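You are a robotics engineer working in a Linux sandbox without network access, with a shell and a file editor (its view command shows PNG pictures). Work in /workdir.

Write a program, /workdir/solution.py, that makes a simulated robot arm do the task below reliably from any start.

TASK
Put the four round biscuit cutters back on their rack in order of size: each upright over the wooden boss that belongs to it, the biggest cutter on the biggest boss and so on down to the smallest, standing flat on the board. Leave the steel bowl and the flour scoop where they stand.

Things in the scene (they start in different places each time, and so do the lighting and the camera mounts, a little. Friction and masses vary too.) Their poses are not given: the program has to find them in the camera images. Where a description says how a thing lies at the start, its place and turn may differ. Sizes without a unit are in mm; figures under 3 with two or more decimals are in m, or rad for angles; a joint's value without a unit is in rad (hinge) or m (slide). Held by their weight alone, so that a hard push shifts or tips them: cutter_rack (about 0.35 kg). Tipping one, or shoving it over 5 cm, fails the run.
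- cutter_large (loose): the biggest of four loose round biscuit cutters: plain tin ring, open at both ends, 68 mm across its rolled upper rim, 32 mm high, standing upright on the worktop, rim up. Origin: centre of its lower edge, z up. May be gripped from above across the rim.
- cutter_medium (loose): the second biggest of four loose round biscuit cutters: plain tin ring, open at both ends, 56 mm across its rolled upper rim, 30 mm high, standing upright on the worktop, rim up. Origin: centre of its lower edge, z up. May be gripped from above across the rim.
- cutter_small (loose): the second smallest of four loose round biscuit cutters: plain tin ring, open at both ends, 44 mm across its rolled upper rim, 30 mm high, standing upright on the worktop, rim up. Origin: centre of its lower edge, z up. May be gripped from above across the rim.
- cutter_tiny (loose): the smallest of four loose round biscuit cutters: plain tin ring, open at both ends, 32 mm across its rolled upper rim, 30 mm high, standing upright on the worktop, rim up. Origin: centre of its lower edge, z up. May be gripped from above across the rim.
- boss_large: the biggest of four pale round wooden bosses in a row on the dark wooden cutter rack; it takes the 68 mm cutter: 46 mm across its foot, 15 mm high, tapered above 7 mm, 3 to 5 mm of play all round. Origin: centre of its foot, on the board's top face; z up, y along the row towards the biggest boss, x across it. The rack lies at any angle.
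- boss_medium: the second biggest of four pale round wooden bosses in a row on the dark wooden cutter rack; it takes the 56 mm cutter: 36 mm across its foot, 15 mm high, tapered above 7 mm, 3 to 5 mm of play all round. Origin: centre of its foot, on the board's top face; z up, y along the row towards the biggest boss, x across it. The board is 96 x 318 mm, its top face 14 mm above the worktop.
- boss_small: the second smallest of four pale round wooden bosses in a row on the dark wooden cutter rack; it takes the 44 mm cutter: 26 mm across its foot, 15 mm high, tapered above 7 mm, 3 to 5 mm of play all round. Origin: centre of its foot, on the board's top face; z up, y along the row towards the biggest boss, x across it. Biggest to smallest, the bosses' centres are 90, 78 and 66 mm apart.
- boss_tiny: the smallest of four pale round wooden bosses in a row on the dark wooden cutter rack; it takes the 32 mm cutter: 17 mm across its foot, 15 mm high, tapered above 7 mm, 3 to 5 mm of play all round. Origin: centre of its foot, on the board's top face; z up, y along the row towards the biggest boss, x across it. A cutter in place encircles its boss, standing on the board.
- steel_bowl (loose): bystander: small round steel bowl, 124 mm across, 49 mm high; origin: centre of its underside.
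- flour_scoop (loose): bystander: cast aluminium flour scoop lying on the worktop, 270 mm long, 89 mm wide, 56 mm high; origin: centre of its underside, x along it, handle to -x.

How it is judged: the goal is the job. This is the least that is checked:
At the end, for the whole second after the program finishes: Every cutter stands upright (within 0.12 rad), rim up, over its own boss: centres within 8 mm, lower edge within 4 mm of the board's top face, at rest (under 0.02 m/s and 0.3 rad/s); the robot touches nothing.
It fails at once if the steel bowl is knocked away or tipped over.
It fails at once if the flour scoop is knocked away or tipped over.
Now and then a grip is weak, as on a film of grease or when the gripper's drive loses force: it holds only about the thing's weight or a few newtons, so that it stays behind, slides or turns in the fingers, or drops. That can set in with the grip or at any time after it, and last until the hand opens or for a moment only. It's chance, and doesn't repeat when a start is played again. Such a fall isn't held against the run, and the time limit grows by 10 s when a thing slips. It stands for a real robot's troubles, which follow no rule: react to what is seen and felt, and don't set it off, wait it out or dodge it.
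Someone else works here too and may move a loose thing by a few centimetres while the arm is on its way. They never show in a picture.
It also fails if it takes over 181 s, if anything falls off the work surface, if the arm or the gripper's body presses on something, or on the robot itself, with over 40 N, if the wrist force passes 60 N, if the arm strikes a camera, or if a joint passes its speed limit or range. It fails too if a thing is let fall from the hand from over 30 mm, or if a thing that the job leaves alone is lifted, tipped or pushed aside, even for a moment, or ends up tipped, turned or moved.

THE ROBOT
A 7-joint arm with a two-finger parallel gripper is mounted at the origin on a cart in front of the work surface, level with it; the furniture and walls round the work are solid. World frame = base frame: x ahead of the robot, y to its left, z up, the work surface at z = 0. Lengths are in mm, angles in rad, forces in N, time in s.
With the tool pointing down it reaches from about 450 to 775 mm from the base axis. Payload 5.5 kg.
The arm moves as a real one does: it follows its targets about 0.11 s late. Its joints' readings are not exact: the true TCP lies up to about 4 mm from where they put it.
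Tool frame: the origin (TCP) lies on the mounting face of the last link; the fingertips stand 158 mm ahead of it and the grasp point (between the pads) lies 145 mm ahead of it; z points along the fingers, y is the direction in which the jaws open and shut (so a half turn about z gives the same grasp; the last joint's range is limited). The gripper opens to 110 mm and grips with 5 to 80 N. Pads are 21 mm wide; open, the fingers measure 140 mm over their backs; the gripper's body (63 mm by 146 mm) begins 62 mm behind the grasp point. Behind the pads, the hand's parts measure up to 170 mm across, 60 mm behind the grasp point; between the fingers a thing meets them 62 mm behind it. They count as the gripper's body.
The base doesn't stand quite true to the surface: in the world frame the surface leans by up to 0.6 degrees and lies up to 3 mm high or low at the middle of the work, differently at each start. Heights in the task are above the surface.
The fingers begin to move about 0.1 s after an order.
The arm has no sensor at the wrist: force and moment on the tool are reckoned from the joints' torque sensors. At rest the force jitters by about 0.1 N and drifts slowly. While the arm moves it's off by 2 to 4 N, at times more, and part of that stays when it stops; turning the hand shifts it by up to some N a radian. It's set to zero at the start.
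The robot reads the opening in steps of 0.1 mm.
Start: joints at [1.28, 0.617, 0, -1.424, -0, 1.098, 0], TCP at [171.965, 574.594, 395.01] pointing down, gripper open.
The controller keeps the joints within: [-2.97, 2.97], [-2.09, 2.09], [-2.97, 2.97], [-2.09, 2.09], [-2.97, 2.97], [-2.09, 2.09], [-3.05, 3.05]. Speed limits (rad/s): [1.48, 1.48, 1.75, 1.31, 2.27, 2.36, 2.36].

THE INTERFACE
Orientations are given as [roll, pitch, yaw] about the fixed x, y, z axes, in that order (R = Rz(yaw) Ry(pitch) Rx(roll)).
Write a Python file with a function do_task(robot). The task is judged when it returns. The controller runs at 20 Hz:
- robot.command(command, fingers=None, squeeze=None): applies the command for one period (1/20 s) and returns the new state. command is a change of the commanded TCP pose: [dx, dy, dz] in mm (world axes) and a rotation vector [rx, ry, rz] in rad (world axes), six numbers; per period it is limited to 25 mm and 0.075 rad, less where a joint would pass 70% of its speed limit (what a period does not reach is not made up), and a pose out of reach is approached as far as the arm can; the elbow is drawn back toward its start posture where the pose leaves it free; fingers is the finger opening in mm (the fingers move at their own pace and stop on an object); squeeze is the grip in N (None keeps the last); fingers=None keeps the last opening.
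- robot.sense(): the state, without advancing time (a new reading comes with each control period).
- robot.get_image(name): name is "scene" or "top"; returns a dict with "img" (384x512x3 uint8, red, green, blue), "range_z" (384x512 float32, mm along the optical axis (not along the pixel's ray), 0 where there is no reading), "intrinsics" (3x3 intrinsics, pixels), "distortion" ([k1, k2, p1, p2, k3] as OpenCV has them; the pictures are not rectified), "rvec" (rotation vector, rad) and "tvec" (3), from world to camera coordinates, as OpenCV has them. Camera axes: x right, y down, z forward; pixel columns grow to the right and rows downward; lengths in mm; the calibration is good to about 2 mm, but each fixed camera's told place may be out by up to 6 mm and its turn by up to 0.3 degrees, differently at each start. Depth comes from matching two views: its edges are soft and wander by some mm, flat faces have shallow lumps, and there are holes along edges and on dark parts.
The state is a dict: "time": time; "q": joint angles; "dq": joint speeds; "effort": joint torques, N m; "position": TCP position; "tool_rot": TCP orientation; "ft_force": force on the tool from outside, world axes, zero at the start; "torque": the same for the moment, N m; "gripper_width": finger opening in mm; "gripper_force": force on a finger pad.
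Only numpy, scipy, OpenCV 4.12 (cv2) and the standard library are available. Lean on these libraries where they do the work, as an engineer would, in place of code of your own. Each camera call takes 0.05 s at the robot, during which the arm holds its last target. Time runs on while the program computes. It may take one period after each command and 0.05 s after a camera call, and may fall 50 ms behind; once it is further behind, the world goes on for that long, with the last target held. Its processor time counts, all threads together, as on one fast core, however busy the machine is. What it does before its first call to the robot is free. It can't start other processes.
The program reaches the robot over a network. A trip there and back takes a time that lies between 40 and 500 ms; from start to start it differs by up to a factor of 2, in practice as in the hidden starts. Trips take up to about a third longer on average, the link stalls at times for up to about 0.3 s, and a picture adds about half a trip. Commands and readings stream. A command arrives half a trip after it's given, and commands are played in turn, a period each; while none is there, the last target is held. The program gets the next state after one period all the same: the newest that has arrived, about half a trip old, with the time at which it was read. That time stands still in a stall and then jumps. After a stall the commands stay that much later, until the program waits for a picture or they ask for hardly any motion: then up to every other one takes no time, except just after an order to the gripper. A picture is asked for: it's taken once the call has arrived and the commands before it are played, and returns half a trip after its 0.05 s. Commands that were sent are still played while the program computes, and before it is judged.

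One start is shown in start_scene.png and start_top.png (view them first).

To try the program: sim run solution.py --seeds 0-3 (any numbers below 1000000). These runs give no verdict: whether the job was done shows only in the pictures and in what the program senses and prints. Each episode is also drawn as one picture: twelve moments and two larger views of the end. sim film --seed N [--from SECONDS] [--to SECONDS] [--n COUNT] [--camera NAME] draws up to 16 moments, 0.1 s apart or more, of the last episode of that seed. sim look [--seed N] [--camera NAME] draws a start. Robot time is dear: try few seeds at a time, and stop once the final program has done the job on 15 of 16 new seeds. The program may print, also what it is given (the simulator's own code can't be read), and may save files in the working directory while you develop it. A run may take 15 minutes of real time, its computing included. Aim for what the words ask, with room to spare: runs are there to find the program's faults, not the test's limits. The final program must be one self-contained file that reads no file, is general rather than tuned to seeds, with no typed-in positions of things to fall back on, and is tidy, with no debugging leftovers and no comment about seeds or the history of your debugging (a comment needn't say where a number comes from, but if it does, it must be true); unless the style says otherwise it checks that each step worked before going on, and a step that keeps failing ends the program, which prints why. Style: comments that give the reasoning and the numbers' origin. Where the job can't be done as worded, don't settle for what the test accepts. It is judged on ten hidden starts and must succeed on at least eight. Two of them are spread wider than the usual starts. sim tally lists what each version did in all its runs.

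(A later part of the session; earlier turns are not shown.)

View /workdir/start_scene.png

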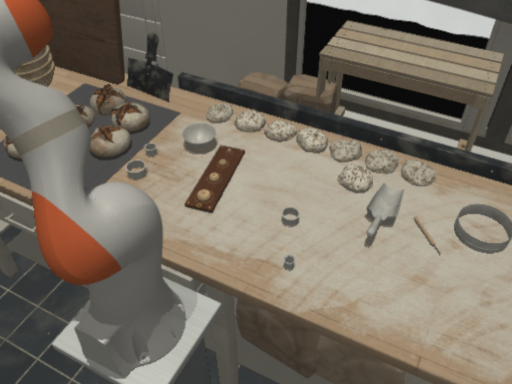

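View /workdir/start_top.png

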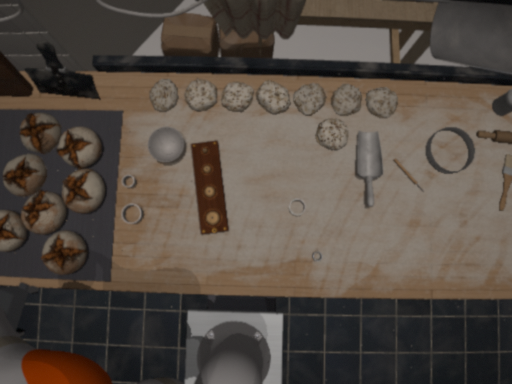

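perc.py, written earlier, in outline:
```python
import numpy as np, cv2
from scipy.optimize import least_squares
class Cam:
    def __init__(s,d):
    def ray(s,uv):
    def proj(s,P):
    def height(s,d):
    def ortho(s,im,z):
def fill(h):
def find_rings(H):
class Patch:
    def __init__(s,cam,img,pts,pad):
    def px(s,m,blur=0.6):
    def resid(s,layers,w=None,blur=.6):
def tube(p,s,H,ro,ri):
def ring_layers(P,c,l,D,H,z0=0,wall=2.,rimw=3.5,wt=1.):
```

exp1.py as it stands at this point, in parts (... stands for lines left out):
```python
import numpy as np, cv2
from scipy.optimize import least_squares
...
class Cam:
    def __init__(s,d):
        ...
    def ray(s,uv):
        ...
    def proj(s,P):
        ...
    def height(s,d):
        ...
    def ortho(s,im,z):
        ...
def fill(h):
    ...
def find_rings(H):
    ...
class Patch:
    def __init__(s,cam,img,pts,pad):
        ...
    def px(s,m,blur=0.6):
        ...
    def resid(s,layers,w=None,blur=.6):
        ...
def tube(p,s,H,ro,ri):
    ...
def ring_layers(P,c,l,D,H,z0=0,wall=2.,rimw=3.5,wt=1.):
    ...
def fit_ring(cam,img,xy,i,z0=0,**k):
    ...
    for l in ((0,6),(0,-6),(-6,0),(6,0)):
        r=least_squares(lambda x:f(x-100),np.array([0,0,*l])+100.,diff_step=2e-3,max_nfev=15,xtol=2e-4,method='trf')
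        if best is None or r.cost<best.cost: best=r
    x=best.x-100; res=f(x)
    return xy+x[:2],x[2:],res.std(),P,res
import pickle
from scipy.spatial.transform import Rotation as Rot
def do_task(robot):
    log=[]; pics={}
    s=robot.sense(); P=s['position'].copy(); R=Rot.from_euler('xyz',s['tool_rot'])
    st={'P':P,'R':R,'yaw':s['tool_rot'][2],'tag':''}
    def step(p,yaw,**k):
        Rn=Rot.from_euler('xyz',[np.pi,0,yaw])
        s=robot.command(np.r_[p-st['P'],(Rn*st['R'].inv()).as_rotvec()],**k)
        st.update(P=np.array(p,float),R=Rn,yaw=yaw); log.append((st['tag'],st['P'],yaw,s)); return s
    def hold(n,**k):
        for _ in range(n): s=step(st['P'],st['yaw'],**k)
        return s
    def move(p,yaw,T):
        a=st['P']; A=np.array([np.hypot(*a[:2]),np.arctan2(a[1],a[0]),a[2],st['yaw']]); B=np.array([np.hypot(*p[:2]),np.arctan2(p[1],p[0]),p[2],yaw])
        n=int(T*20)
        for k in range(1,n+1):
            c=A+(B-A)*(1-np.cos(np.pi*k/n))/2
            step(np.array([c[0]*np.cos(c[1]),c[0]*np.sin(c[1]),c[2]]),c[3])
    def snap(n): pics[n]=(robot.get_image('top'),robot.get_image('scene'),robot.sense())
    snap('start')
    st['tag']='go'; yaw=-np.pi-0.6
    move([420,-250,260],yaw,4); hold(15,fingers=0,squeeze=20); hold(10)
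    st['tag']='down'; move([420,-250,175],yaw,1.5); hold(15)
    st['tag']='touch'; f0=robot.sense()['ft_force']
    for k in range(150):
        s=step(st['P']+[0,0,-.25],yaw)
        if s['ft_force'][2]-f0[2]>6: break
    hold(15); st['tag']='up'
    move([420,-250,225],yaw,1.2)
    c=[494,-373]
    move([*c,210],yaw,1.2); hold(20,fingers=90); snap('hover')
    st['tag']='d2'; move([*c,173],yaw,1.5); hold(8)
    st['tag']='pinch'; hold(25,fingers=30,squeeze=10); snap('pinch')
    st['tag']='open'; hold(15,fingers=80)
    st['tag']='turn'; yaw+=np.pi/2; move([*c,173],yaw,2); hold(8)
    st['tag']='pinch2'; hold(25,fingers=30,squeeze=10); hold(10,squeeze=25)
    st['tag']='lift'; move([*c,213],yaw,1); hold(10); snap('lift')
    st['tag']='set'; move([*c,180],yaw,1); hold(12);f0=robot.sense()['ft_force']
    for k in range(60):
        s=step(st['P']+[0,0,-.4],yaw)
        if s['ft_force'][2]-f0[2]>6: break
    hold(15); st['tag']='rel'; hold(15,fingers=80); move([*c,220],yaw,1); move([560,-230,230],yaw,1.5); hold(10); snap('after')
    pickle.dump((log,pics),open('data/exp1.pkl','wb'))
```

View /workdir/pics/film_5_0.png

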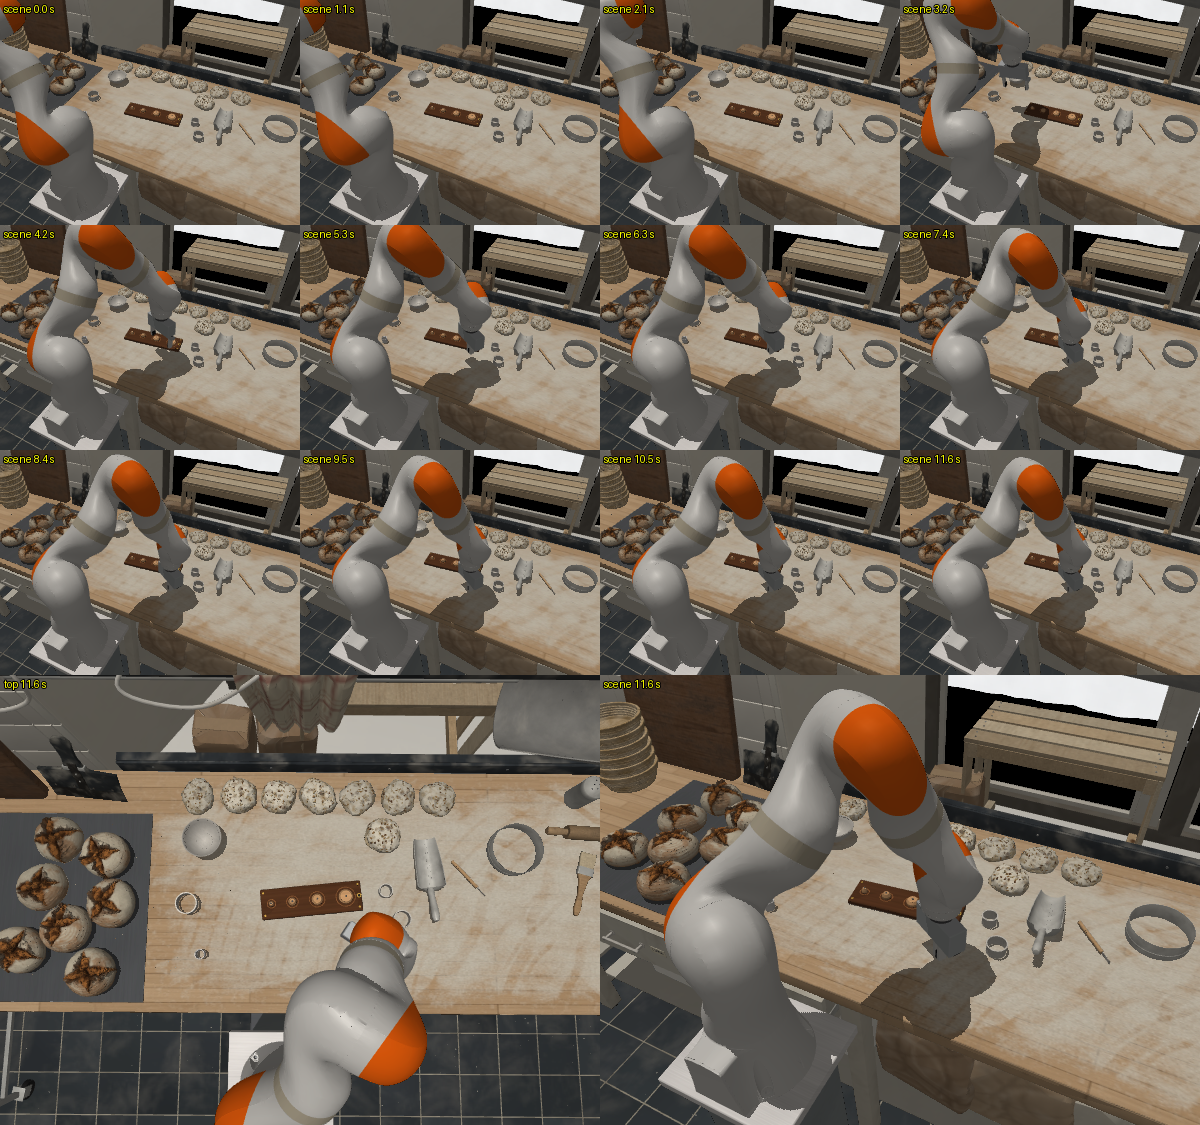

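```bash
cd /workdir; python3 - <<'E'
s=open('exp1.py').read()
s=s.replace("def do_task(robot):\n    log=[]; pics={}","log=[];pics={}\ndef do_task(robot):\n    try: go(robot)\n    finally: pickle.dump((log,pics),open('data/exp1.pkl','wb'))\ndef go(robot):")
s=s.replace("[420,-250,175]","[420,-250,167]").replace("[0,0,-.25]","[0,0,-.06]").replace("f0[2]>6","f0[2]>4")
s=s.replace("[*c,173]","[*c,174]")
open('exp1.py','w').write(s)
E
sim run exp1.py --seeds 0; cat > pl.py <<'E'
import pickle,numpy as np
np.set_printoptions(precision=2,suppress=True,linewidth=200)
log,pics=pickle.load(open('/workdir/data/exp1.pkl','rb'))
for k,(tag,P,yaw,s) in enumerate(log):
    if k%(2 if tag in('pinch','set','open') else 5)==0: print(tag,'%.2f'%s['time'],P,s['position']-P,'%.3f'%((s['tool_rot'][2]-yaw+np.pi)%(2*np.pi)-np.pi),s['ft_force'],s['gripper_width'],round(s['gripper_force'],1),s['q'] if k%20==0 else '')
E
python3 pl.py
```

```text
seed 0: ran (39.53 s, 0.06 s of it while the program computed)
  peaks (forces smoothed over 0.04 s; joint_speed as a share of its limit): {'wrist_N': 53.38, 'joint_speed': 0.44}
seed 0 drawn, picture: /workdir/pics/film_6_0.png
1 run
go 0.65 [172.35 574.44 394.97] [-0.4   0.16  0.05] 0.001 [-0.03 -0.19  0.06] 110.531 0.0 [ 1.28  0.62  0.   -1.42  0.    1.1   0.  ]
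go 0.92 [185.85 568.65 393.15] [-13.87   5.93   1.84] 0.026 [ 0.   -0.08 -0.01] 110.531 0.0 
go 1.16 [217.39 553.52 388.82] [-39.92  18.75   5.45] 0.076 [-2.23  0.5   0.25] 110.531 0.0 
go 1.43 [263.83 526.81 382.13] [-61.11  34.02   8.7 ] 0.122 [-1.64  1.5   0.02] 110.531 0.0 
go 1.68 [320.18 485.96 373.33] [-75.17  52.36  11.53] 0.161 [-1.7   0.86  0.09] 110.531 0.0 [ 1.17  0.61 -0.04 -1.46  0.03  1.07 -0.01]
go 1.93 [379.98 429.26 362.78] [-83.71  75.3   14.36] 0.200 [ 0.51  1.3  -1.04] 110.531 0.0 
go 2.16 [436.03 356.93 350.88] [-84.62 101.49  17.13] 0.239 [ 1.77  0.99 -0.87] 110.531 0.0 
go 2.41 [481.6  271.71 338.07] [-71.52 121.78  18.63] 0.260 [ 1.78 -0.   -0.53] 110.531 0.0 
go 2.67 [511.81 178.68 324.86] [-47.42 129.65  18.57] 0.259 [ 3.59 -0.03 -0.19] 110.531 0.0 [ 0.72  0.6  -0.18 -1.61  0.13  0.94 -0.07]
go 2.92 [524.58  84.37 311.75] [-23.22 133.52  18.6 ] 0.259 [ 4.99 -2.1  -1.1 ] 110.531 0.0 
go 3.17 [521.02  -4.58 299.25] [  0.4  127.96  17.9 ] 0.250 [ 4.33 -3.11  0.44] 110.531 0.0 
go 3.43 [504.92 -82.74 287.83] [ 19.25 111.34  16.1 ] 0.225 [ 4.85 -4.45 -1.06] 110.531 0.0 
go 3.67 [ 481.69 -146.66  277.94] [31.2  95.07 14.48] 0.202 [ 5.23 -5.19 -0.67] 110.531 0.0 [ 0.12  0.62 -0.29 -1.77  0.24  0.78 -0.14]
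go 3.90 [ 457.13 -194.91  269.95] [37.22 79.6  12.92] 0.180 [ 5.38 -6.99 -0.82] 110.531 0.0 
go 4.17 [ 436.41 -227.62  264.17] [31.76 52.76  9.15] 0.128 [ 4.74 -7.7  -1.3 ] 110.531 0.0 
go 4.43 [ 423.36 -245.63  260.83] [20.51 29.14  5.32] 0.074 [ 5.62 -7.84 -0.19] 110.531 0.0 
go 4.68 [ 420. -250.  260.] [7.54 9.93 1.87] 0.026 [ 4.75 -9.39 -0.34] 110.531 0.0 [-0.28  0.64 -0.3  -1.86  0.28  0.69 -0.17]
go 4.92 [ 420. -250.  260.] [0.53 0.65 0.12] 0.002 [ 4.92 -8.42 -1.14] 110.531 0.0 
go 5.18 [ 420. -250.  260.] [-0.01 -0.01 -0.01] -0.000 [ 4.52 -8.83 -0.81] 41.088 0.0 
go 5.43 [ 420. -250.  260.] [-0.01  0.   -0.03] -0.000 [ 4.49 -8.92 -0.84] 0.428 0.0 
go 5.67 [ 420. -250.  260.] [-0.01 -0.02 -0.02] 0.000 [ 4.61 -9.02 -0.75] 0.428 0.0 [-0.35  0.63 -0.23 -1.86  0.22  0.67 -0.12]
down 5.92 [ 420.   -250.    259.75] [-0.   -0.01  0.24] 0.000 [ 4.65 -9.02 -0.88] 0.428 0.0 
down 6.14 [ 420.   -250.    251.12] [-0.01 -0.02  8.87] -0.000 [ 4.62 -8.96 -0.88] 0.428 0.0 
down 6.42 [ 420.   -250.    232.41] [ 0.02 -0.04 23.37] 0.000 [ 3.8  -9.43  1.64] 0.428 0.0 
down 6.68 [ 420.   -250.    208.64] [ 0.04 -0.03 31.61] 0.000 [ 4.18 -9.1   0.54] 0.428 0.0 [-0.4   0.67 -0.17 -1.86  0.18  0.63 -0.09]
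down 6.91 [ 420.   -250.    186.17] [ 0.05 -0.01 34.1 ] 0.000 [ 3.95 -9.59  1.72] 0.428 0.0 
down 7.18 [ 420.   -250.    171.02] [ 0.01 -0.02 23.29] 0.000 [ 4.95 -9.19  0.18] 0.428 0.0 
down 7.43 [ 420. -250.  167.] [ 0.   -0.01  8.92] 0.000 [  5.09 -11.06  -0.28] 0.428 0.0 
down 7.68 [ 420. -250.  167.] [-0.02 -0.01  0.55] 0.000 [ 4.86 -9.11  0.18] 0.428 0.0 [-0.45  0.82 -0.11 -1.85  0.17  0.48 -0.07]
down 7.93 [ 420. -250.  167.] [-0.01 -0.01 -0.01] 0.000 [ 5.52 -8.84  0.05] 0.428 0.0 
touch 8.18 [ 420.   -250.    166.94] [-0.   -0.01  0.04] -0.000 [ 5.43 -8.9   0.3 ] 0.428 0.0 
touch 8.43 [ 420.   -250.    166.64] [-0.01  0.    0.34] 0.000 [ 5.26 -8.99  0.47] 0.428 0.0 
touch 8.64 [ 420.   -250.    166.34] [ 0.   -0.    0.44] 0.000 [ 5.1  -9.01  0.38] 0.428 0.0 [-0.47  0.82 -0.08 -1.85  0.13  0.48 -0.04]
touch 8.93 [ 420.   -250.    166.04] [ 0.   -0.01  0.41] 0.000 [ 4.86 -9.09  0.5 ] 0.428 0.0 
touch 9.18 [ 420.   -250.    165.74] [ 0.01 -0.02  0.42] 0.000 [ 4.44 -9.58  0.77] 0.428 0.0 
touch 9.43 [ 420.   -250.    165.44] [ 0.02 -0.02  0.43] -0.000 [ 4.31 -9.8   0.74] 0.428 0.0 
touch 9.67 [ 420.   -250.    165.14] [-0.   -0.03  0.43] -0.000 [  4.07 -10.51   0.9 ] 0.428 0.0 [-0.49  0.82 -0.06 -1.85  0.1   0.48 -0.02]
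touch 9.92 [ 420.   -250.    164.84] [-0.01 -0.02  0.42] 0.000 [  4.49 -10.8    1.56] 0.428 0.0 
touch 10.18 [ 420.   -250.    164.54] [ 0.   -0.01  0.4 ] 0.000 [  4.59 -10.56   1.39] 0.428 0.0 
touch 10.43 [ 420.   -250.    164.24] [ 0.  -0.   0.4] 0.000 [  4.57 -10.68   1.34] 0.428 0.0 
touch 10.68 [ 420.   -250.    163.94] [-0.02 -0.01  0.4 ] -0.000 [  4.8  -10.3    1.45] 0.428 0.0 [-0.5   0.82 -0.05 -1.85  0.07  0.47  0.  ]
touch 10.93 [ 420.   -250.    163.64] [0.01 0.01 0.4 ] 0.000 [ 4.31 -9.95  1.45] 0.428 0.0 
touch 11.18 [ 420.   -250.    163.34] [ 0.01 -0.02  0.41] 0.000 [  4.15 -10.16   0.81] 0.428 0.0 
touch 11.43 [ 420.   -250.    163.04] [ 0.   -0.02  0.4 ] 0.000 [ 3.67 -9.89  0.49] 0.428 0.0 
touch 11.68 [ 420.   -250.    162.74] [0.01 0.   0.41] 0.000 [  3.67 -10.07   0.5 ] 0.428 0.0 [-0.51  0.82 -0.04 -1.85  0.06  0.47  0.02]
touch 11.92 [ 420.   -250.    162.44] [-0.01 -0.    0.43] 0.000 [ 4.76 -9.86  0.36] 0.428 0.0 
touch 12.18 [ 420.   -250.    162.14] [ 0.   -0.01  0.4 ] 0.000 [ 4.68 -9.9  -0.06] 0.428 0.0 
touch 12.43 [ 420.   -250.    161.84] [-0.   -0.04  0.43] 0.000 [ 4.17 -9.53  0.21] 0.428 0.0 
touch 12.68 [ 420.   -250.    161.54] [ 0.   -0.03  0.4 ] -0.000 [ 4.63 -9.45  0.41] 0.428 0.0 [-0.52  0.83 -0.03 -1.85  0.04  0.47  0.03]
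touch 12.93 [ 420.   -250.    161.24] [-0.   -0.02  0.41] 0.000 [ 4.86 -9.48  0.73] 0.428 0.0 
touch 13.18 [ 420.   -250.    160.94] [-0.   -0.    0.38] 0.000 [ 5.07 -9.57  0.95] 0.428 0.0 
touch 13.43 [ 420.   -250.    160.64] [-0.    0.01  0.41] 0.000 [ 3.9  -9.8   0.95] 0.428 0.0 
touch 13.68 [ 420.   -250.    160.34] [ 0.   -0.    0.39] 0.000 [  4.02 -10.08   0.85] 0.428 0.0 [-0.52  0.83 -0.02 -1.85  0.03  0.47  0.04]
touch 13.93 [ 420.   -250.    160.22] [ 0.03 -0.01  0.38] 0.000 [ 1.65 -8.65 13.97] 0.428 6.5 
touch 14.16 [ 420.   -250.    160.22] [ 0.02 -0.05  0.33] -0.000 [-0.76 -7.18 24.32] 0.428 11.7 
touch 14.42 [ 420.   -250.    160.22] [ 0.06 -0.04  0.34] 0.000 [-0.9  -6.97 24.55] 0.428 11.8 
up 14.68 [ 420.   -250.    162.69] [ 0.04 -0.04 -2.14] -0.000 [-0.92 -7.19 24.36] 0.428 11.8 [-0.52  0.83 -0.02 -1.85  0.03  0.47  0.04]
up 14.89 [ 420.   -250.    176.41] [ -0.    -0.02 -15.75] -0.000 [ 2.97 -9.26  3.91] 0.428 1.5 
up 15.18 [ 420.   -250.    196.84] [ -0.03  -0.03 -27.07] -0.000 [  4.18 -10.28  -1.85] 0.428 0.0 
up 15.43 [ 420.   -250.    215.51] [  0.01  -0.01 -26.72] 0.000 [  4.47 -10.64  -2.68] 0.428 0.0 
up 15.67 [ 420.   -250.    224.72] [  0.02  -0.04 -17.01] -0.000 [ 4.66 -9.59 -2.65] 0.428 0.0 [-0.53  0.73 -0.01 -1.86  0.02  0.55  0.05]
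up 15.92 [ 425.61 -257.6   224.  ] [-5.58  7.55 -2.22] -0.000 [ 4.24 -8.47 -1.85] 0.428 0.0 
up 16.17 [ 445.11 -285.81  220.37] [-23.51  33.71   4.29] 0.000 [ 3.56 -8.01 -1.55] 0.428 0.0 
up 16.40 [ 469.1  -325.1   215.56] [-34.88  55.52   6.85] 0.000 [ 2.78 -8.51 -0.99] 0.428 0.0 
up 16.67 [ 487.37 -359.38  211.55] [-29.48  53.39   6.33] -0.000 [ 3.42 -8.08 -0.85] 0.428 0.0 [-0.58  0.79 -0.01 -1.67  0.01  0.68  0.  ]
up 16.93 [ 494. -373.  210.] [-13.78  27.64   3.19] 0.000 [ 3.54 -9.84 -1.32] 0.428 0.0 
up 17.16 [ 494. -373.  210.] [-2.43  4.95  0.55] -0.000 [ 3.91 -9.97 -1.24] 0.428 0.0 
up 17.43 [ 494. -373.  210.] [-0.04  0.02 -0.03] -0.000 [ 3.86 -9.96 -0.93] 42.586 0.0 
up 17.68 [ 494. -373.  210.] [-0.01 -0.01 -0.02] 0.000 [  3.23 -10.28  -1.5 ] 89.559 0.0 [-0.64  0.92 -0.01 -1.43  0.01  0.8  -0.05]
up 17.92 [ 494. -373.  210.] [ 0.   -0.04  0.02] 0.000 [ 3.19 -9.95 -1.46] 89.987 0.0 
d2 18.93 [ 494.   -373.    207.59] [ 0.01 -0.01  2.4 ] 0.000 [  3.34 -10.13  -1.47] 89.987 0.0 
d2 19.18 [ 494. -373.  201.] [0.01 0.01 7.69] 0.000 [ 3.19 -9.05 -0.62] 89.987 0.0 
d2 19.43 [ 494. -373.  192.] [ 0.01 -0.02 11.35] 0.000 [ 4.47 -9.38  0.48] 89.987 0.0 [-0.64  0.93 -0.   -1.43  0.    0.79 -0.05]
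d2 19.68 [ 494. -373.  183.] [ 0.   -0.01 12.5 ] 0.000 [ 3.5  -9.42  1.7 ] 89.987 0.0 
d2 19.93 [ 494.   -373.    176.41] [-0.   -0.    9.59] 0.000 [ 4.05 -9.44  0.93] 89.987 0.0 
d2 20.18 [ 494. -373.  174.] [-0.02 -0.01  4.58] 0.000 [ 4.79 -9.58  0.89] 89.987 0.0 
d2 20.43 [ 494. -373.  174.] [-0.01  0.02  0.41] 0.000 [  5.34 -10.88   0.25] 89.987 0.0 [-0.65  0.98 -0.   -1.42  0.    0.74 -0.05]
pinch 20.63 [ 494. -373.  174.] [ 0.01 -0.   -0.01] 0.000 [  5.73 -10.46   0.24] 89.987 0.0 
pinch 20.70 [ 494. -373.  174.] [ 0.02 -0.   -0.  ] 0.000 [  5.75 -10.36   0.22] 89.987 0.0 
pinch 20.79 [ 494. -373.  174.] [ 0.01 -0.    0.01] 0.000 [  5.8  -10.43   0.28] 89.987 0.0 
pinch 20.93 [ 494. -373.  174.] [ 0.02  0.   -0.01] 0.000 [  5.69 -10.31   0.24] 89.987 0.0 
pinch 21.02 [ 494. -373.  174.] [-0.01 -0.02 -0.  ] -0.000 [  5.69 -10.26   0.34] 64.093 0.0 
pinch 21.13 [ 494. -373.  174.] [ 0.03 -0.    0.01] 0.000 [  5.58 -10.29   0.97] 54.463 10.0 
pinch 21.23 [ 494. -373.  174.] [ 0.01 -0.    0.01] 0.000 [  5.66 -10.34   1.08] 54.463 10.0 
pinch 21.32 [ 494. -373.  174.] [-0.02 -0.03 -0.01] 0.000 [  5.5  -10.14   0.37] 54.356 10.0 
pinch 21.41 [ 494. -373.  174.] [-0.    0.   -0.01] 0.000 [  5.4  -10.06   0.77] 54.356 10.0 [-0.65  0.98 -0.   -1.42  0.    0.74 -0.05]
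pinch 21.53 [ 494. -373.  174.] [-0.    0.01 -0.01] 0.000 [  5.52 -10.05   0.67] 54.356 10.0 
pinch 21.60 [ 494. -373.  174.] [-0.    0.01 -0.04] 0.000 [  5.66 -10.23   0.61] 54.356 10.0 
pinch 21.71 [ 494. -373.  174.] [-0.01 -0.01 -0.02] 0.000 [  5.52 -10.11   0.51] 54.356 10.0 
pinch 21.82 [ 494. -373.  174.] [ 0.01 -0.01  0.01] 0.000 [  5.61 -10.12   0.64] 54.356 10.0 
open 22.68 [ 494. -373.  174.] [ 0.02  0.   -0.  ] 0.000 [  5.57 -10.01   0.51] 54.356 10.0 
open 22.81 [ 494. -373.  174.] [ 0.   -0.02  0.01] -0.000 [  5.39 -10.02   0.61] 54.356 10.0 
open 22.91 [ 494. -373.  174.] [ 0.    0.   -0.02] 0.000 [ 5.42 -9.89  0.58] 54.356 10.0 
open 22.97 [ 494. -373.  174.] [ 0.   -0.02  0.  ] 0.000 [  5.54 -10.27   0.42] 63.45099999999999 0.0 
open 23.10 [ 494. -373.  174.] [ 0.   -0.03  0.  ] -0.000 [  5.55 -10.1    0.47] 78.966 0.0 
open 23.19 [ 494. -373.  174.] [ 0.02  0.   -0.01] 0.000 [  5.51 -10.2    0.6 ] 79.822 0.0 [-0.65  0.98 -0.   -1.42  0.    0.74 -0.05]
open 23.30 [ 494. -373.  174.] [ 0.   -0.01 -0.01] 0.000 [  5.54 -10.08   0.47] 80.036 0.0 
turn 23.44 [ 494. -373.  174.] [-0.01 -0.02 -0.  ] -0.010 [  5.46 -10.02   0.36] 80.036 0.0 
turn 23.71 [ 494. -373.  174.] [ 0.04  0.03 -0.  ] -0.114 [  5.06 -10.6    0.52] 80.036 0.0 
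turn 23.96 [ 494. -373.  174.] [-0.    0.   -0.03] -0.258 [ 4.47 -8.64 -0.67] 80.036 0.0 
turn 24.06 [ 494. -373.  174.] [-0.01  0.01 -0.04] -0.480 [ 4.65 -9.75 -0.78] 80.036 0.0 [-0.66  0.98  0.03 -1.42 -0.03  0.74 -0.15]
turn 24.46 [ 494. -373.  174.] [-0.03 -0.04 -0.03] -0.535 [ 4.04 -7.73  0.4 ] 80.036 0.0 
turn 24.71 [ 494. -373.  174.] [ 0.    0.02 -0.04] -0.596 [ 4.79 -6.04  0.32] 80.036 0.0 
turn 24.96 [ 494. -373.  174.] [ 0.01  0.02 -0.05] -0.518 [ 4.59 -4.13  0.17] 80.036 0.0 
turn 25.21 [ 494. -373.  174.] [-0.03 -0.01 -0.05] -0.360 [ 2.6  -1.83  0.54] 80.036 0.0 [-0.79  0.99  0.23 -1.42 -0.28  0.76 -1.05]
turn 25.44 [ 494. -373.  174.] [-0.03 -0.04 -0.03] -0.168 [ 2.32 -0.42  0.12] 80.036 0.0 
turn 25.68 [ 494. -373.  174.] [ 0.04  0.01 -0.01] -0.035 [ 1.43 -0.79  1.28] 80.036 0.0 
pinch2 25.93 [ 494. -373.  174.] [-0.01 -0.01  0.  ] -0.001 [ 1.11 -0.52  1.18] 80.036 0.0 
pinch2 26.20 [ 494. -373.  174.] [ 0.01  0.   -0.01] 0.000 [ 1.12 -0.66  1.45] 80.036 0.0 [-0.79  0.99  0.22 -1.42 -0.27  0.76 -1.44]
pinch2 26.46 [ 494. -373.  174.] [ 0.    0.01 -0.02] 0.000 [ 0.88 -0.78  1.63] 54.57 10.0 
pinch2 26.70 [ 494. -373.  174.] [ 0.01 -0.02  0.01] -0.000 [ 0.94 -0.7   1.58] 54.57 10.0 
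pinch2 26.92 [ 494. -373.  174.] [0.03 0.   0.01] 0.000 [ 0.95 -0.93  1.64] 54.57 10.0 
pinch2 27.19 [ 494. -373.  174.] [0.02 0.01 0.01] 0.000 [ 0.96 -0.8   1.86] 54.57 10.0 [-0.74  0.98  0.15 -1.42 -0.19  0.75 -1.49]
pinch2 27.44 [ 494. -373.  174.] [0.05 0.02 0.02] 0.000 [ 1.1  -0.64  2.  ] 54.248999999999995 25.0 
lift 27.67 [ 494.   -373.    177.72] [ 0.03 -0.02 -3.69] 0.000 [ 1.06 -0.66  2.09] 54.248999999999995 25.0 
lift 27.93 [ 494.   -373.    190.45] [  0.02   0.   -16.43] 0.000 [ 0.92 -0.63  2.3 ] 54.248999999999995 25.0 
lift 28.21 [ 494.   -373.    204.96] [ -0.02   0.03 -27.13] 0.000 [ 0.93 -0.17 -2.59] 54.248999999999995 25.0 [-0.71  0.97  0.11 -1.42 -0.13  0.75 -1.53]
lift 28.42 [ 494.   -373.    212.76] [ -0.03   0.02 -24.96] 0.000 [ 1.14 -0.22 -2.62] 54.248999999999995 25.0 
lift 28.68 [ 494. -373.  213.] [  0.01  -0.02 -10.13] -0.000 [ 1.49  0.76 -2.45] 54.248999999999995 25.0 
lift 28.94 [ 494. -373.  213.] [ 0.02 -0.03 -1.09] 0.000 [ 1.74 -1.   -0.81] 54.248999999999995 25.0 
set 30.04 [ 494.   -373.    212.19] [-0.01 -0.01  0.78] 0.000 [ 1.27 -0.73 -2.15] 54.248999999999995 25.0 
set 30.12 [ 494.   -373.    209.85] [-0.01  0.01  3.11] 0.000 [ 1.34 -0.54 -2.16] 54.248999999999995 25.0 [-0.69  0.91  0.07 -1.43 -0.08  0.8  -1.57]
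set 30.15 [ 494.  -373.   206.2] [-0.02 -0.01  6.77] 0.000 [ 1.32 -0.73 -2.12] 54.248999999999995 25.0 
set 30.33 [ 494.  -373.   201.6] [-0.02 -0.03 11.  ] -0.000 [ 1.92 -0.98 -2.06] 54.248999999999995 25.0 
set 30.46 [ 494.  -373.   196.5] [-0.01  0.   15.71] 0.000 [ 2.44 -0.72 -1.89] 54.248999999999995 25.0 
set 30.56 [ 494.  -373.   191.4] [ 0.   -0.03 20.17] -0.000 [ 1.87 -1.16 -0.87] 54.248999999999995 25.0 
set 30.66 [ 494.  -373.   186.8] [ 0.   -0.04 22.38] -0.000 [ 1.2  -0.44  0.35] 54.248999999999995 25.0 
set 30.73 [ 494.   -373.    183.15] [ 0.02 -0.02 23.35] 0.000 [0.99 0.25 0.99] 54.248999999999995 25.0 
set 30.86 [ 494.   -373.    180.81] [ 0.03  0.   20.06] 0.000 [ 1.62 -0.7   0.54] 54.248999999999995 25.0 
set 30.95 [ 494. -373.  180.] [ 0.01 -0.   16.23] 0.000 [ 1.09 -0.19  0.22] 54.248999999999995 25.0 
set 31.06 [ 494. -373.  180.] [-0.    0.01 10.83] -0.000 [ 1.39 -0.58  0.06] 54.248999999999995 25.0 
set 31.16 [ 494. -373.  180.] [0.01 0.02 6.41] 0.000 [ 1.59 -0.07  0.5 ] 54.248999999999995 25.0 [-0.68  0.96  0.05 -1.42 -0.06  0.76 -1.58]
set 31.22 [ 494. -373.  180.] [-0.01  0.01  4.26] 0.000 [ 2.02 -0.82 -0.76] 54.248999999999995 25.0 
set 31.34 [ 494. -373.  180.] [-0.02  0.    1.1 ] 0.000 [ 1.42 -0.79  0.22] 54.248999999999995 25.0 
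set 31.44 [ 494. -373.  180.] [-0.01  0.01  0.18] 0.000 [ 1.79 -0.33  0.08] 54.248999999999995 25.0 
set 31.55 [ 494. -373.  180.] [-0.02  0.   -0.02] 0.000 [ 1.34 -0.36  0.41] 54.248999999999995 25.0 
set 31.66 [ 494.  -373.   179.2] [ 0.01 -0.01  0.8 ] 0.000 [ 1.27 -0.32  0.34] 54.248999999999995 25.0 
set 31.74 [ 494.  -373.   178.4] [-0.02 -0.03  1.58] -0.000 [ 1.3  -0.3   0.49] 54.248999999999995 25.0 
set 31.82 [ 494.  -373.   177.6] [-0.02 -0.01  2.36] 0.000 [ 1.37 -0.32  0.59] 54.248999999999995 25.0 
set 31.82 [ 494.  -373.   176.8] [-0.02 -0.01  3.16] 0.000 [ 1.37 -0.32  0.59] 54.248999999999995 25.0 
set 32.06 [ 494. -373.  176.] [ 0.   -0.03  3.75] 0.000 [ 1.23 -0.15  0.94] 54.248999999999995 25.0 
set 32.12 [ 494.  -373.   175.2] [-0.01 -0.01  4.16] 0.000 [ 1.42 -0.66  0.52] 54.248999999999995 25.0 [-0.67  0.97  0.04 -1.42 -0.04  0.75 -1.59]
set 32.26 [ 494.  -373.   174.4] [0.01 0.   3.9 ] 0.000 [ 1.13 -0.38  0.61] 54.248999999999995 25.0 
set 32.36 [ 494.  -373.   173.6] [-0.02 -0.02  3.86] -0.000 [0.94 0.3  1.04] 54.248999999999995 25.0 
set 32.42 [ 494.  -373.   172.8] [-0.03 -0.    4.12] 0.000 [ 1.65  0.28 -0.09] 54.248999999999995 25.0 
set 32.55 [ 494. -373.  172.] [-0.02 -0.01  3.93] 0.000 [ 1.47 -0.77 -0.18] 54.248999999999995 25.0 
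set 32.65 [ 494.  -373.   171.2] [0.   0.02 3.93] 0.000 [ 1.37 -1.92  0.9 ] 54.248999999999995 25.0 
set 32.75 [ 494.  -373.   170.4] [-0.01 -0.01  3.95] 0.000 [ 1.3  -0.61  1.79] 54.248999999999995 25.0 
set 32.86 [ 494. -373.  170.] [ 0.09 -0.07  3.81] 0.000 [-3.47  2.03 22.14] 54.248999999999995 25.0 
set 32.95 [ 494. -373.  170.] [ 0.25 -0.19  3.57] -0.000 [-5.99  3.54 38.66] 54.248999999999995 25.0 
set 33.06 [ 494. -373.  170.] [ 0.43 -0.33  3.24] 0.000 [-7.5   5.32 52.29] 54.248999999999995 25.0 
set 33.14 [ 494. -373.  170.] [ 0.53 -0.4   2.72] 0.000 [-5.22  4.81 51.1 ] 54.248999999999995 25.0 [-0.66  0.98  0.02 -1.42 -0.03  0.74 -1.6 ]
set 33.26 [ 494. -373.  170.] [ 0.6  -0.42  1.87] 0.000 [-3.51  3.26 49.4 ] 54.248999999999995 25.0 
set 33.34 [ 494. -373.  170.] [ 0.58 -0.44  1.63] 0.000 [-4.45  4.83 53.39] 54.248999999999995 25.0 
set 33.45 [ 494. -373.  170.] [ 0.59 -0.46  1.66] 0.000 [-4.77  5.16 53.94] 54.248999999999995 25.0 
set 33.56 [ 494. -373.  170.] [ 0.6  -0.43  1.61] 0.000 [-4.71  5.09 53.98] 54.248999999999995 25.0 
rel 33.65 [ 494. -373.  170.] [ 0.58 -0.44  1.62] -0.000 [-4.78  5.24 53.92] 54.248999999999995 25.0 
rel 33.91 [ 494. -373.  170.] [ 0.59 -0.45  1.64] 0.000 [-4.7   5.11 53.95] 54.248999999999995 25.0 
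rel 34.13 [ 494. -373.  170.] [ 0.09 -0.04  0.23] 0.000 [ 1.14 -0.33  0.66] 72.974 0.0 [-0.66  0.99  0.02 -1.42 -0.02  0.74 -1.6 ]
rel 34.38 [ 494.   -373.    171.22] [ 0.01  0.   -1.24] 0.000 [ 1.8  -0.37  1.18] 79.929 0.0 
rel 34.65 [ 494.   -373.    183.65] [ -0.     0.   -13.67] 0.000 [ 1.82 -0.39  1.27] 80.036 0.0 
rel 34.90 [ 494.   -373.    202.73] [ -0.04   0.01 -29.47] 0.000 [ 1.35 -0.67 -1.92] 80.036 0.0 
rel 35.16 [ 494.   -373.    217.28] [  0.     0.03 -28.92] 0.000 [ 0.81 -0.5  -2.77] 80.036 0.0 [-0.65  0.95  0.01 -1.42 -0.01  0.76 -1.61]
rel 35.38 [ 494.93 -371.52  220.11] [ -0.91  -1.5  -15.37] 0.000 [ 1.6  -1.24 -2.24] 80.036 0.0 
rel 35.64 [ 504.61 -355.49  221.28] [-10.56 -17.55  -3.  ] -0.000 [ 2.44  0.39 -1.73] 80.036 0.0 
rel 35.90 [ 521.14 -325.23  223.45] [-24.68 -43.82  -3.19] -0.000 [ 0.49 -2.05  0.06] 80.036 0.0 
rel 36.14 [ 538.48 -288.26  226.04] [-30.98 -62.22  -4.39] -0.000 [ 0.9  -1.12 -0.83] 80.036 0.0 [-0.61  0.89  0.01 -1.44 -0.01  0.81 -1.57]
rel 36.40 [ 551.76 -254.54  228.35] [-26.65 -62.79  -4.34] -0.000 [ 1.28 -1.12 -0.96] 80.036 0.0 
rel 36.66 [ 558.85 -233.65  229.76] [-16.58 -45.61  -3.1 ] 0.000 [ 0.15 -1.14 -0.78] 80.036 0.0 
rel 36.88 [ 560. -230.  230.] [ -6.86 -20.73  -1.4 ] 0.000 [ 0.99  0.2  -0.15] 80.036 0.0 
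rel 37.15 [ 560. -230.  230.] [-0.61 -2.03 -0.16] 0.000 [ 1.1  -1.14  0.47] 80.036 0.0 [-0.39  0.86  0.   -1.48 -0.    0.8  -1.36]
```

```bash
cd /workdir; cat > v3.py <<'E'
from perc import *
import pickle
log,pics=pickle.load(open('data/exp1.pkl','rb'))
top=Cam(pics['start'][0]); sc=Cam(pics['start'][1])
cols=[]
for n,(t,s,st) in pics.items():
    c=[]
    for cam,d in((top,t),(sc,s)):
        u,v=cam.proj([494,-373,40]).astype(int)
        h=cam.height(d); z=cv2.applyColorMap(np.clip(np.nan_to_num(h+10)*2,0,255).astype(np.uint8),cv2.COLORMAP_TURBO)
        for a in(d['img'][...,::-1],z): c.append(cv2.resize(a[v-40:v+30,u-45:u+45],None,fx=4,fy=4,interpolation=cv2.INTER_NEAREST))
    cols.append(np.vstack(c))
cv2.imwrite('pics/z.png',np.hstack(cols))
print(fit_ring(top,pics['after'][0]['img'],np.array([496.,-372]),1)[:3],fit_ring(sc,pics['after'][1]['img'],np.array([492.,-372]),1)[:3])
E
python3 v3.py
```

View /workdir/pics/z.png

```text
(array([ 518.16327779, -372.02679094]), array([ 44.53864186, -36.02629434]), np.float64(10.71799992550125)) (array([ 488.19345614, -375.28221207]), array([ 25.5434685 , -42.65631398]), np.float64(16.86746610619901))
```

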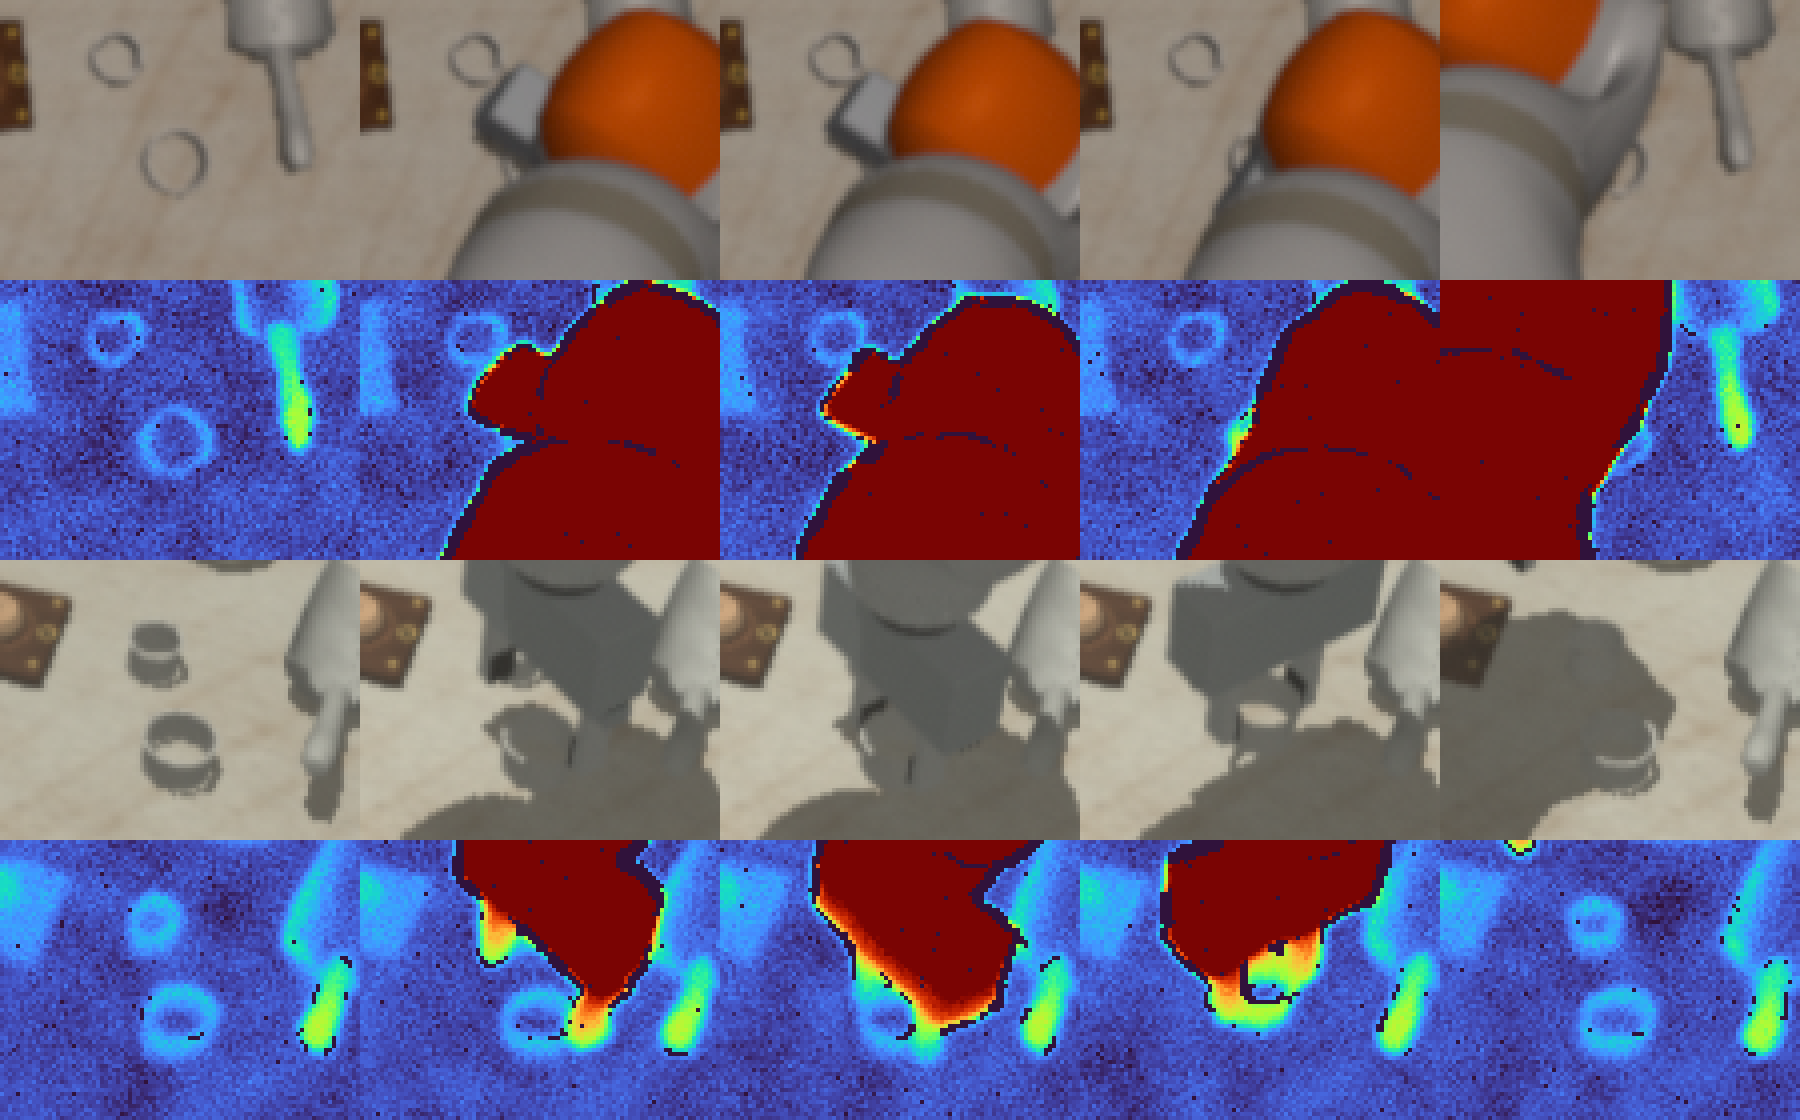

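```bash
cd /workdir; cat > t2.py <<'E'
from perc import *
import pickle,glob,time
rows=[]
for f in sorted(glob.glob('data/g*')):
    D=pickle.load(open(f,'rb')); d=D['top'][0]
    top=Cam(d); H=top.ortho(fill(top.height(d)),14); C=top.ortho(d['img'],14).astype(float)
    g=C.mean(2); table=np.median(g[(abs(H)<5)&(GX>400)&(GX<750)&(abs(GY)<400)])
    m=((g<.62*table)&(C[...,0]>1.35*C[...,2])&(H>5)&(H<40)).astype(np.uint8)
    cs,_=cv2.findContours(m,cv2.RETR_EXTERNAL,cv2.CHAIN_APPROX_NONE); c=max(cs,key=cv2.contourArea)
    (v,u),(a,b),ang=cv2.minAreaRect(c); print(table,np.median(C[m>0],0),a*2,b*2)
    ang=np.radians(ang+(90 if a<b else 0)); ax=complex(np.sin(ang),np.cos(ang)); ctr=complex(X0+u*2,Y0+v*2)
    s,t=np.meshgrid(np.arange(-180,180,.4),np.arange(-60,60,.4))
    def o(ax):
        p=ctr+ax*(s+1j*t); return cv2.remap(d['img'],top.proj(np.dstack([p.real,p.imag,np.full_like(s,14)])).astype(np.float32),None,cv2.INTER_CUBIC)
    im=o(ax)
    if im[100:200,70:300].mean()>im[100:200,600:830].mean(): ax=-ax; im=o(ax)
    def layers(P,c,ax,taper):
        tp=0;sd=0;dot=0;nx=0;ny=0
        for i in range(4):
            p=P.g-(c+ax*ALONG[i]); R=BOSS[i]/2; rt=R-taper[i]
            q=abs(p+29*P.slope); t_=soft(rt-q)
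            s_=np.max([soft(r-abs(p+z*P.slope)) for z,r in((14,R),(21,R),(25,(R+rt)/2),(29,rt))],0)-t_
            n=(p+23*P.slope)/R
            tp=tp+t_; sd=sd+s_; nx=nx+s_*n.real; ny=ny+s_*n.imag; dot=dot+soft(3-q)
        return [tp,sd,nx,ny,dot]
    c0=ctr+ax*111
    pts=[ctr+ax*complex(a,b) for a in(-159,159) for b in(-48,48)]
    P=Patch(top,d['img'],np.array([[p.real,p.imag,14] for p in pts]),0)
    loc=(P.g+14*P.slope-c0)/ax
    w=P.px(np.max([abs(loc-ALONG[i])<BOSS[i]/2+9 for i in range(4)],0))
    f_=lambda x:P.resid(layers(P,c0+complex(x[0],x[1]),ax*np.exp(1j*x[2]/200),x[3:]),w).ravel()
    r=least_squares(lambda x:f_(x-100),np.array([0,0,0,4,4,4,4])+100.,diff_step=2e-3); x=r.x-100
    print(x.round(2),((c0+complex(x[0],x[1])-ctr)/ax),P.c[3:].round())
    res=f_(x).reshape(P.img.shape); rr=np.clip(128+3*res,0,255).astype(np.uint8)
    p=ctr+ax*(s+1j*t); rr=cv2.remap(rr,(top.proj(np.dstack([p.real,p.imag,np.full_like(s,14)]))-P.a).astype(np.float32),None,cv2.INTER_NEAREST)
    rows.append(np.hstack([np.clip(im*1.4,0,255).astype(np.uint8),rr])[...,::-1])
cv2.imwrite('pics/z.png',np.vstack(rows))
E
python3 t2.py
```

View /workdir/pics/z.png

```text
137.33333333333334 [70. 44. 27.] 94.9804916381836 315.25830078125
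[-0.08  2.68 -0.76  4.56  5.01  6.4   5.14] (108.3241748762947+0.18829000571853038j) [[ 82.  71.  54.]
 [ 26.  30.  26.]
 [  3.   3.   1.]
 [ 17.  13.   9.]
 [-66. -41. -18.]]
128.66666666666666 [64. 42. 27.] 316.3316650390625 96.36187744140625
[ 2.38  2.57 -0.06  4.21  5.21  3.45  3.84] (107.80334816728406+1.4369187883741243j) [[ 87.  76.  49.]
 [ 29.  35.  23.]
 [ 14.  12.   7.]
 [ -8.  -4.  -2.]
 [-62. -39. -11.]]
137.33333333333334 [79. 47. 30.] 94.76253509521484 315.54437255859375
[ 1.74 -1.34 -0.67  4.51  4.62  4.29  6.21] (108.97543800756988-0.851103457631727j) [[ 90.  83.  60.]
 [ 22.  31.  25.]
 [  2.   3.   3.]
 [ -4.  -3.  -2.]
 [-64. -43. -17.]]
141.66666666666666 [73. 43. 27.] 97.49832153320312 317.5124816894531
[-0.48  4.48 -0.29  4.57  3.67  5.01  3.59] (106.97914130803527+2.042643916696206j) [[ 82.  76.  53.]
 [ 13.  25.  20.]
 [  2.   4.   3.]
 [ 42.  31.  20.]
 [-56. -34.  -8.]]
```

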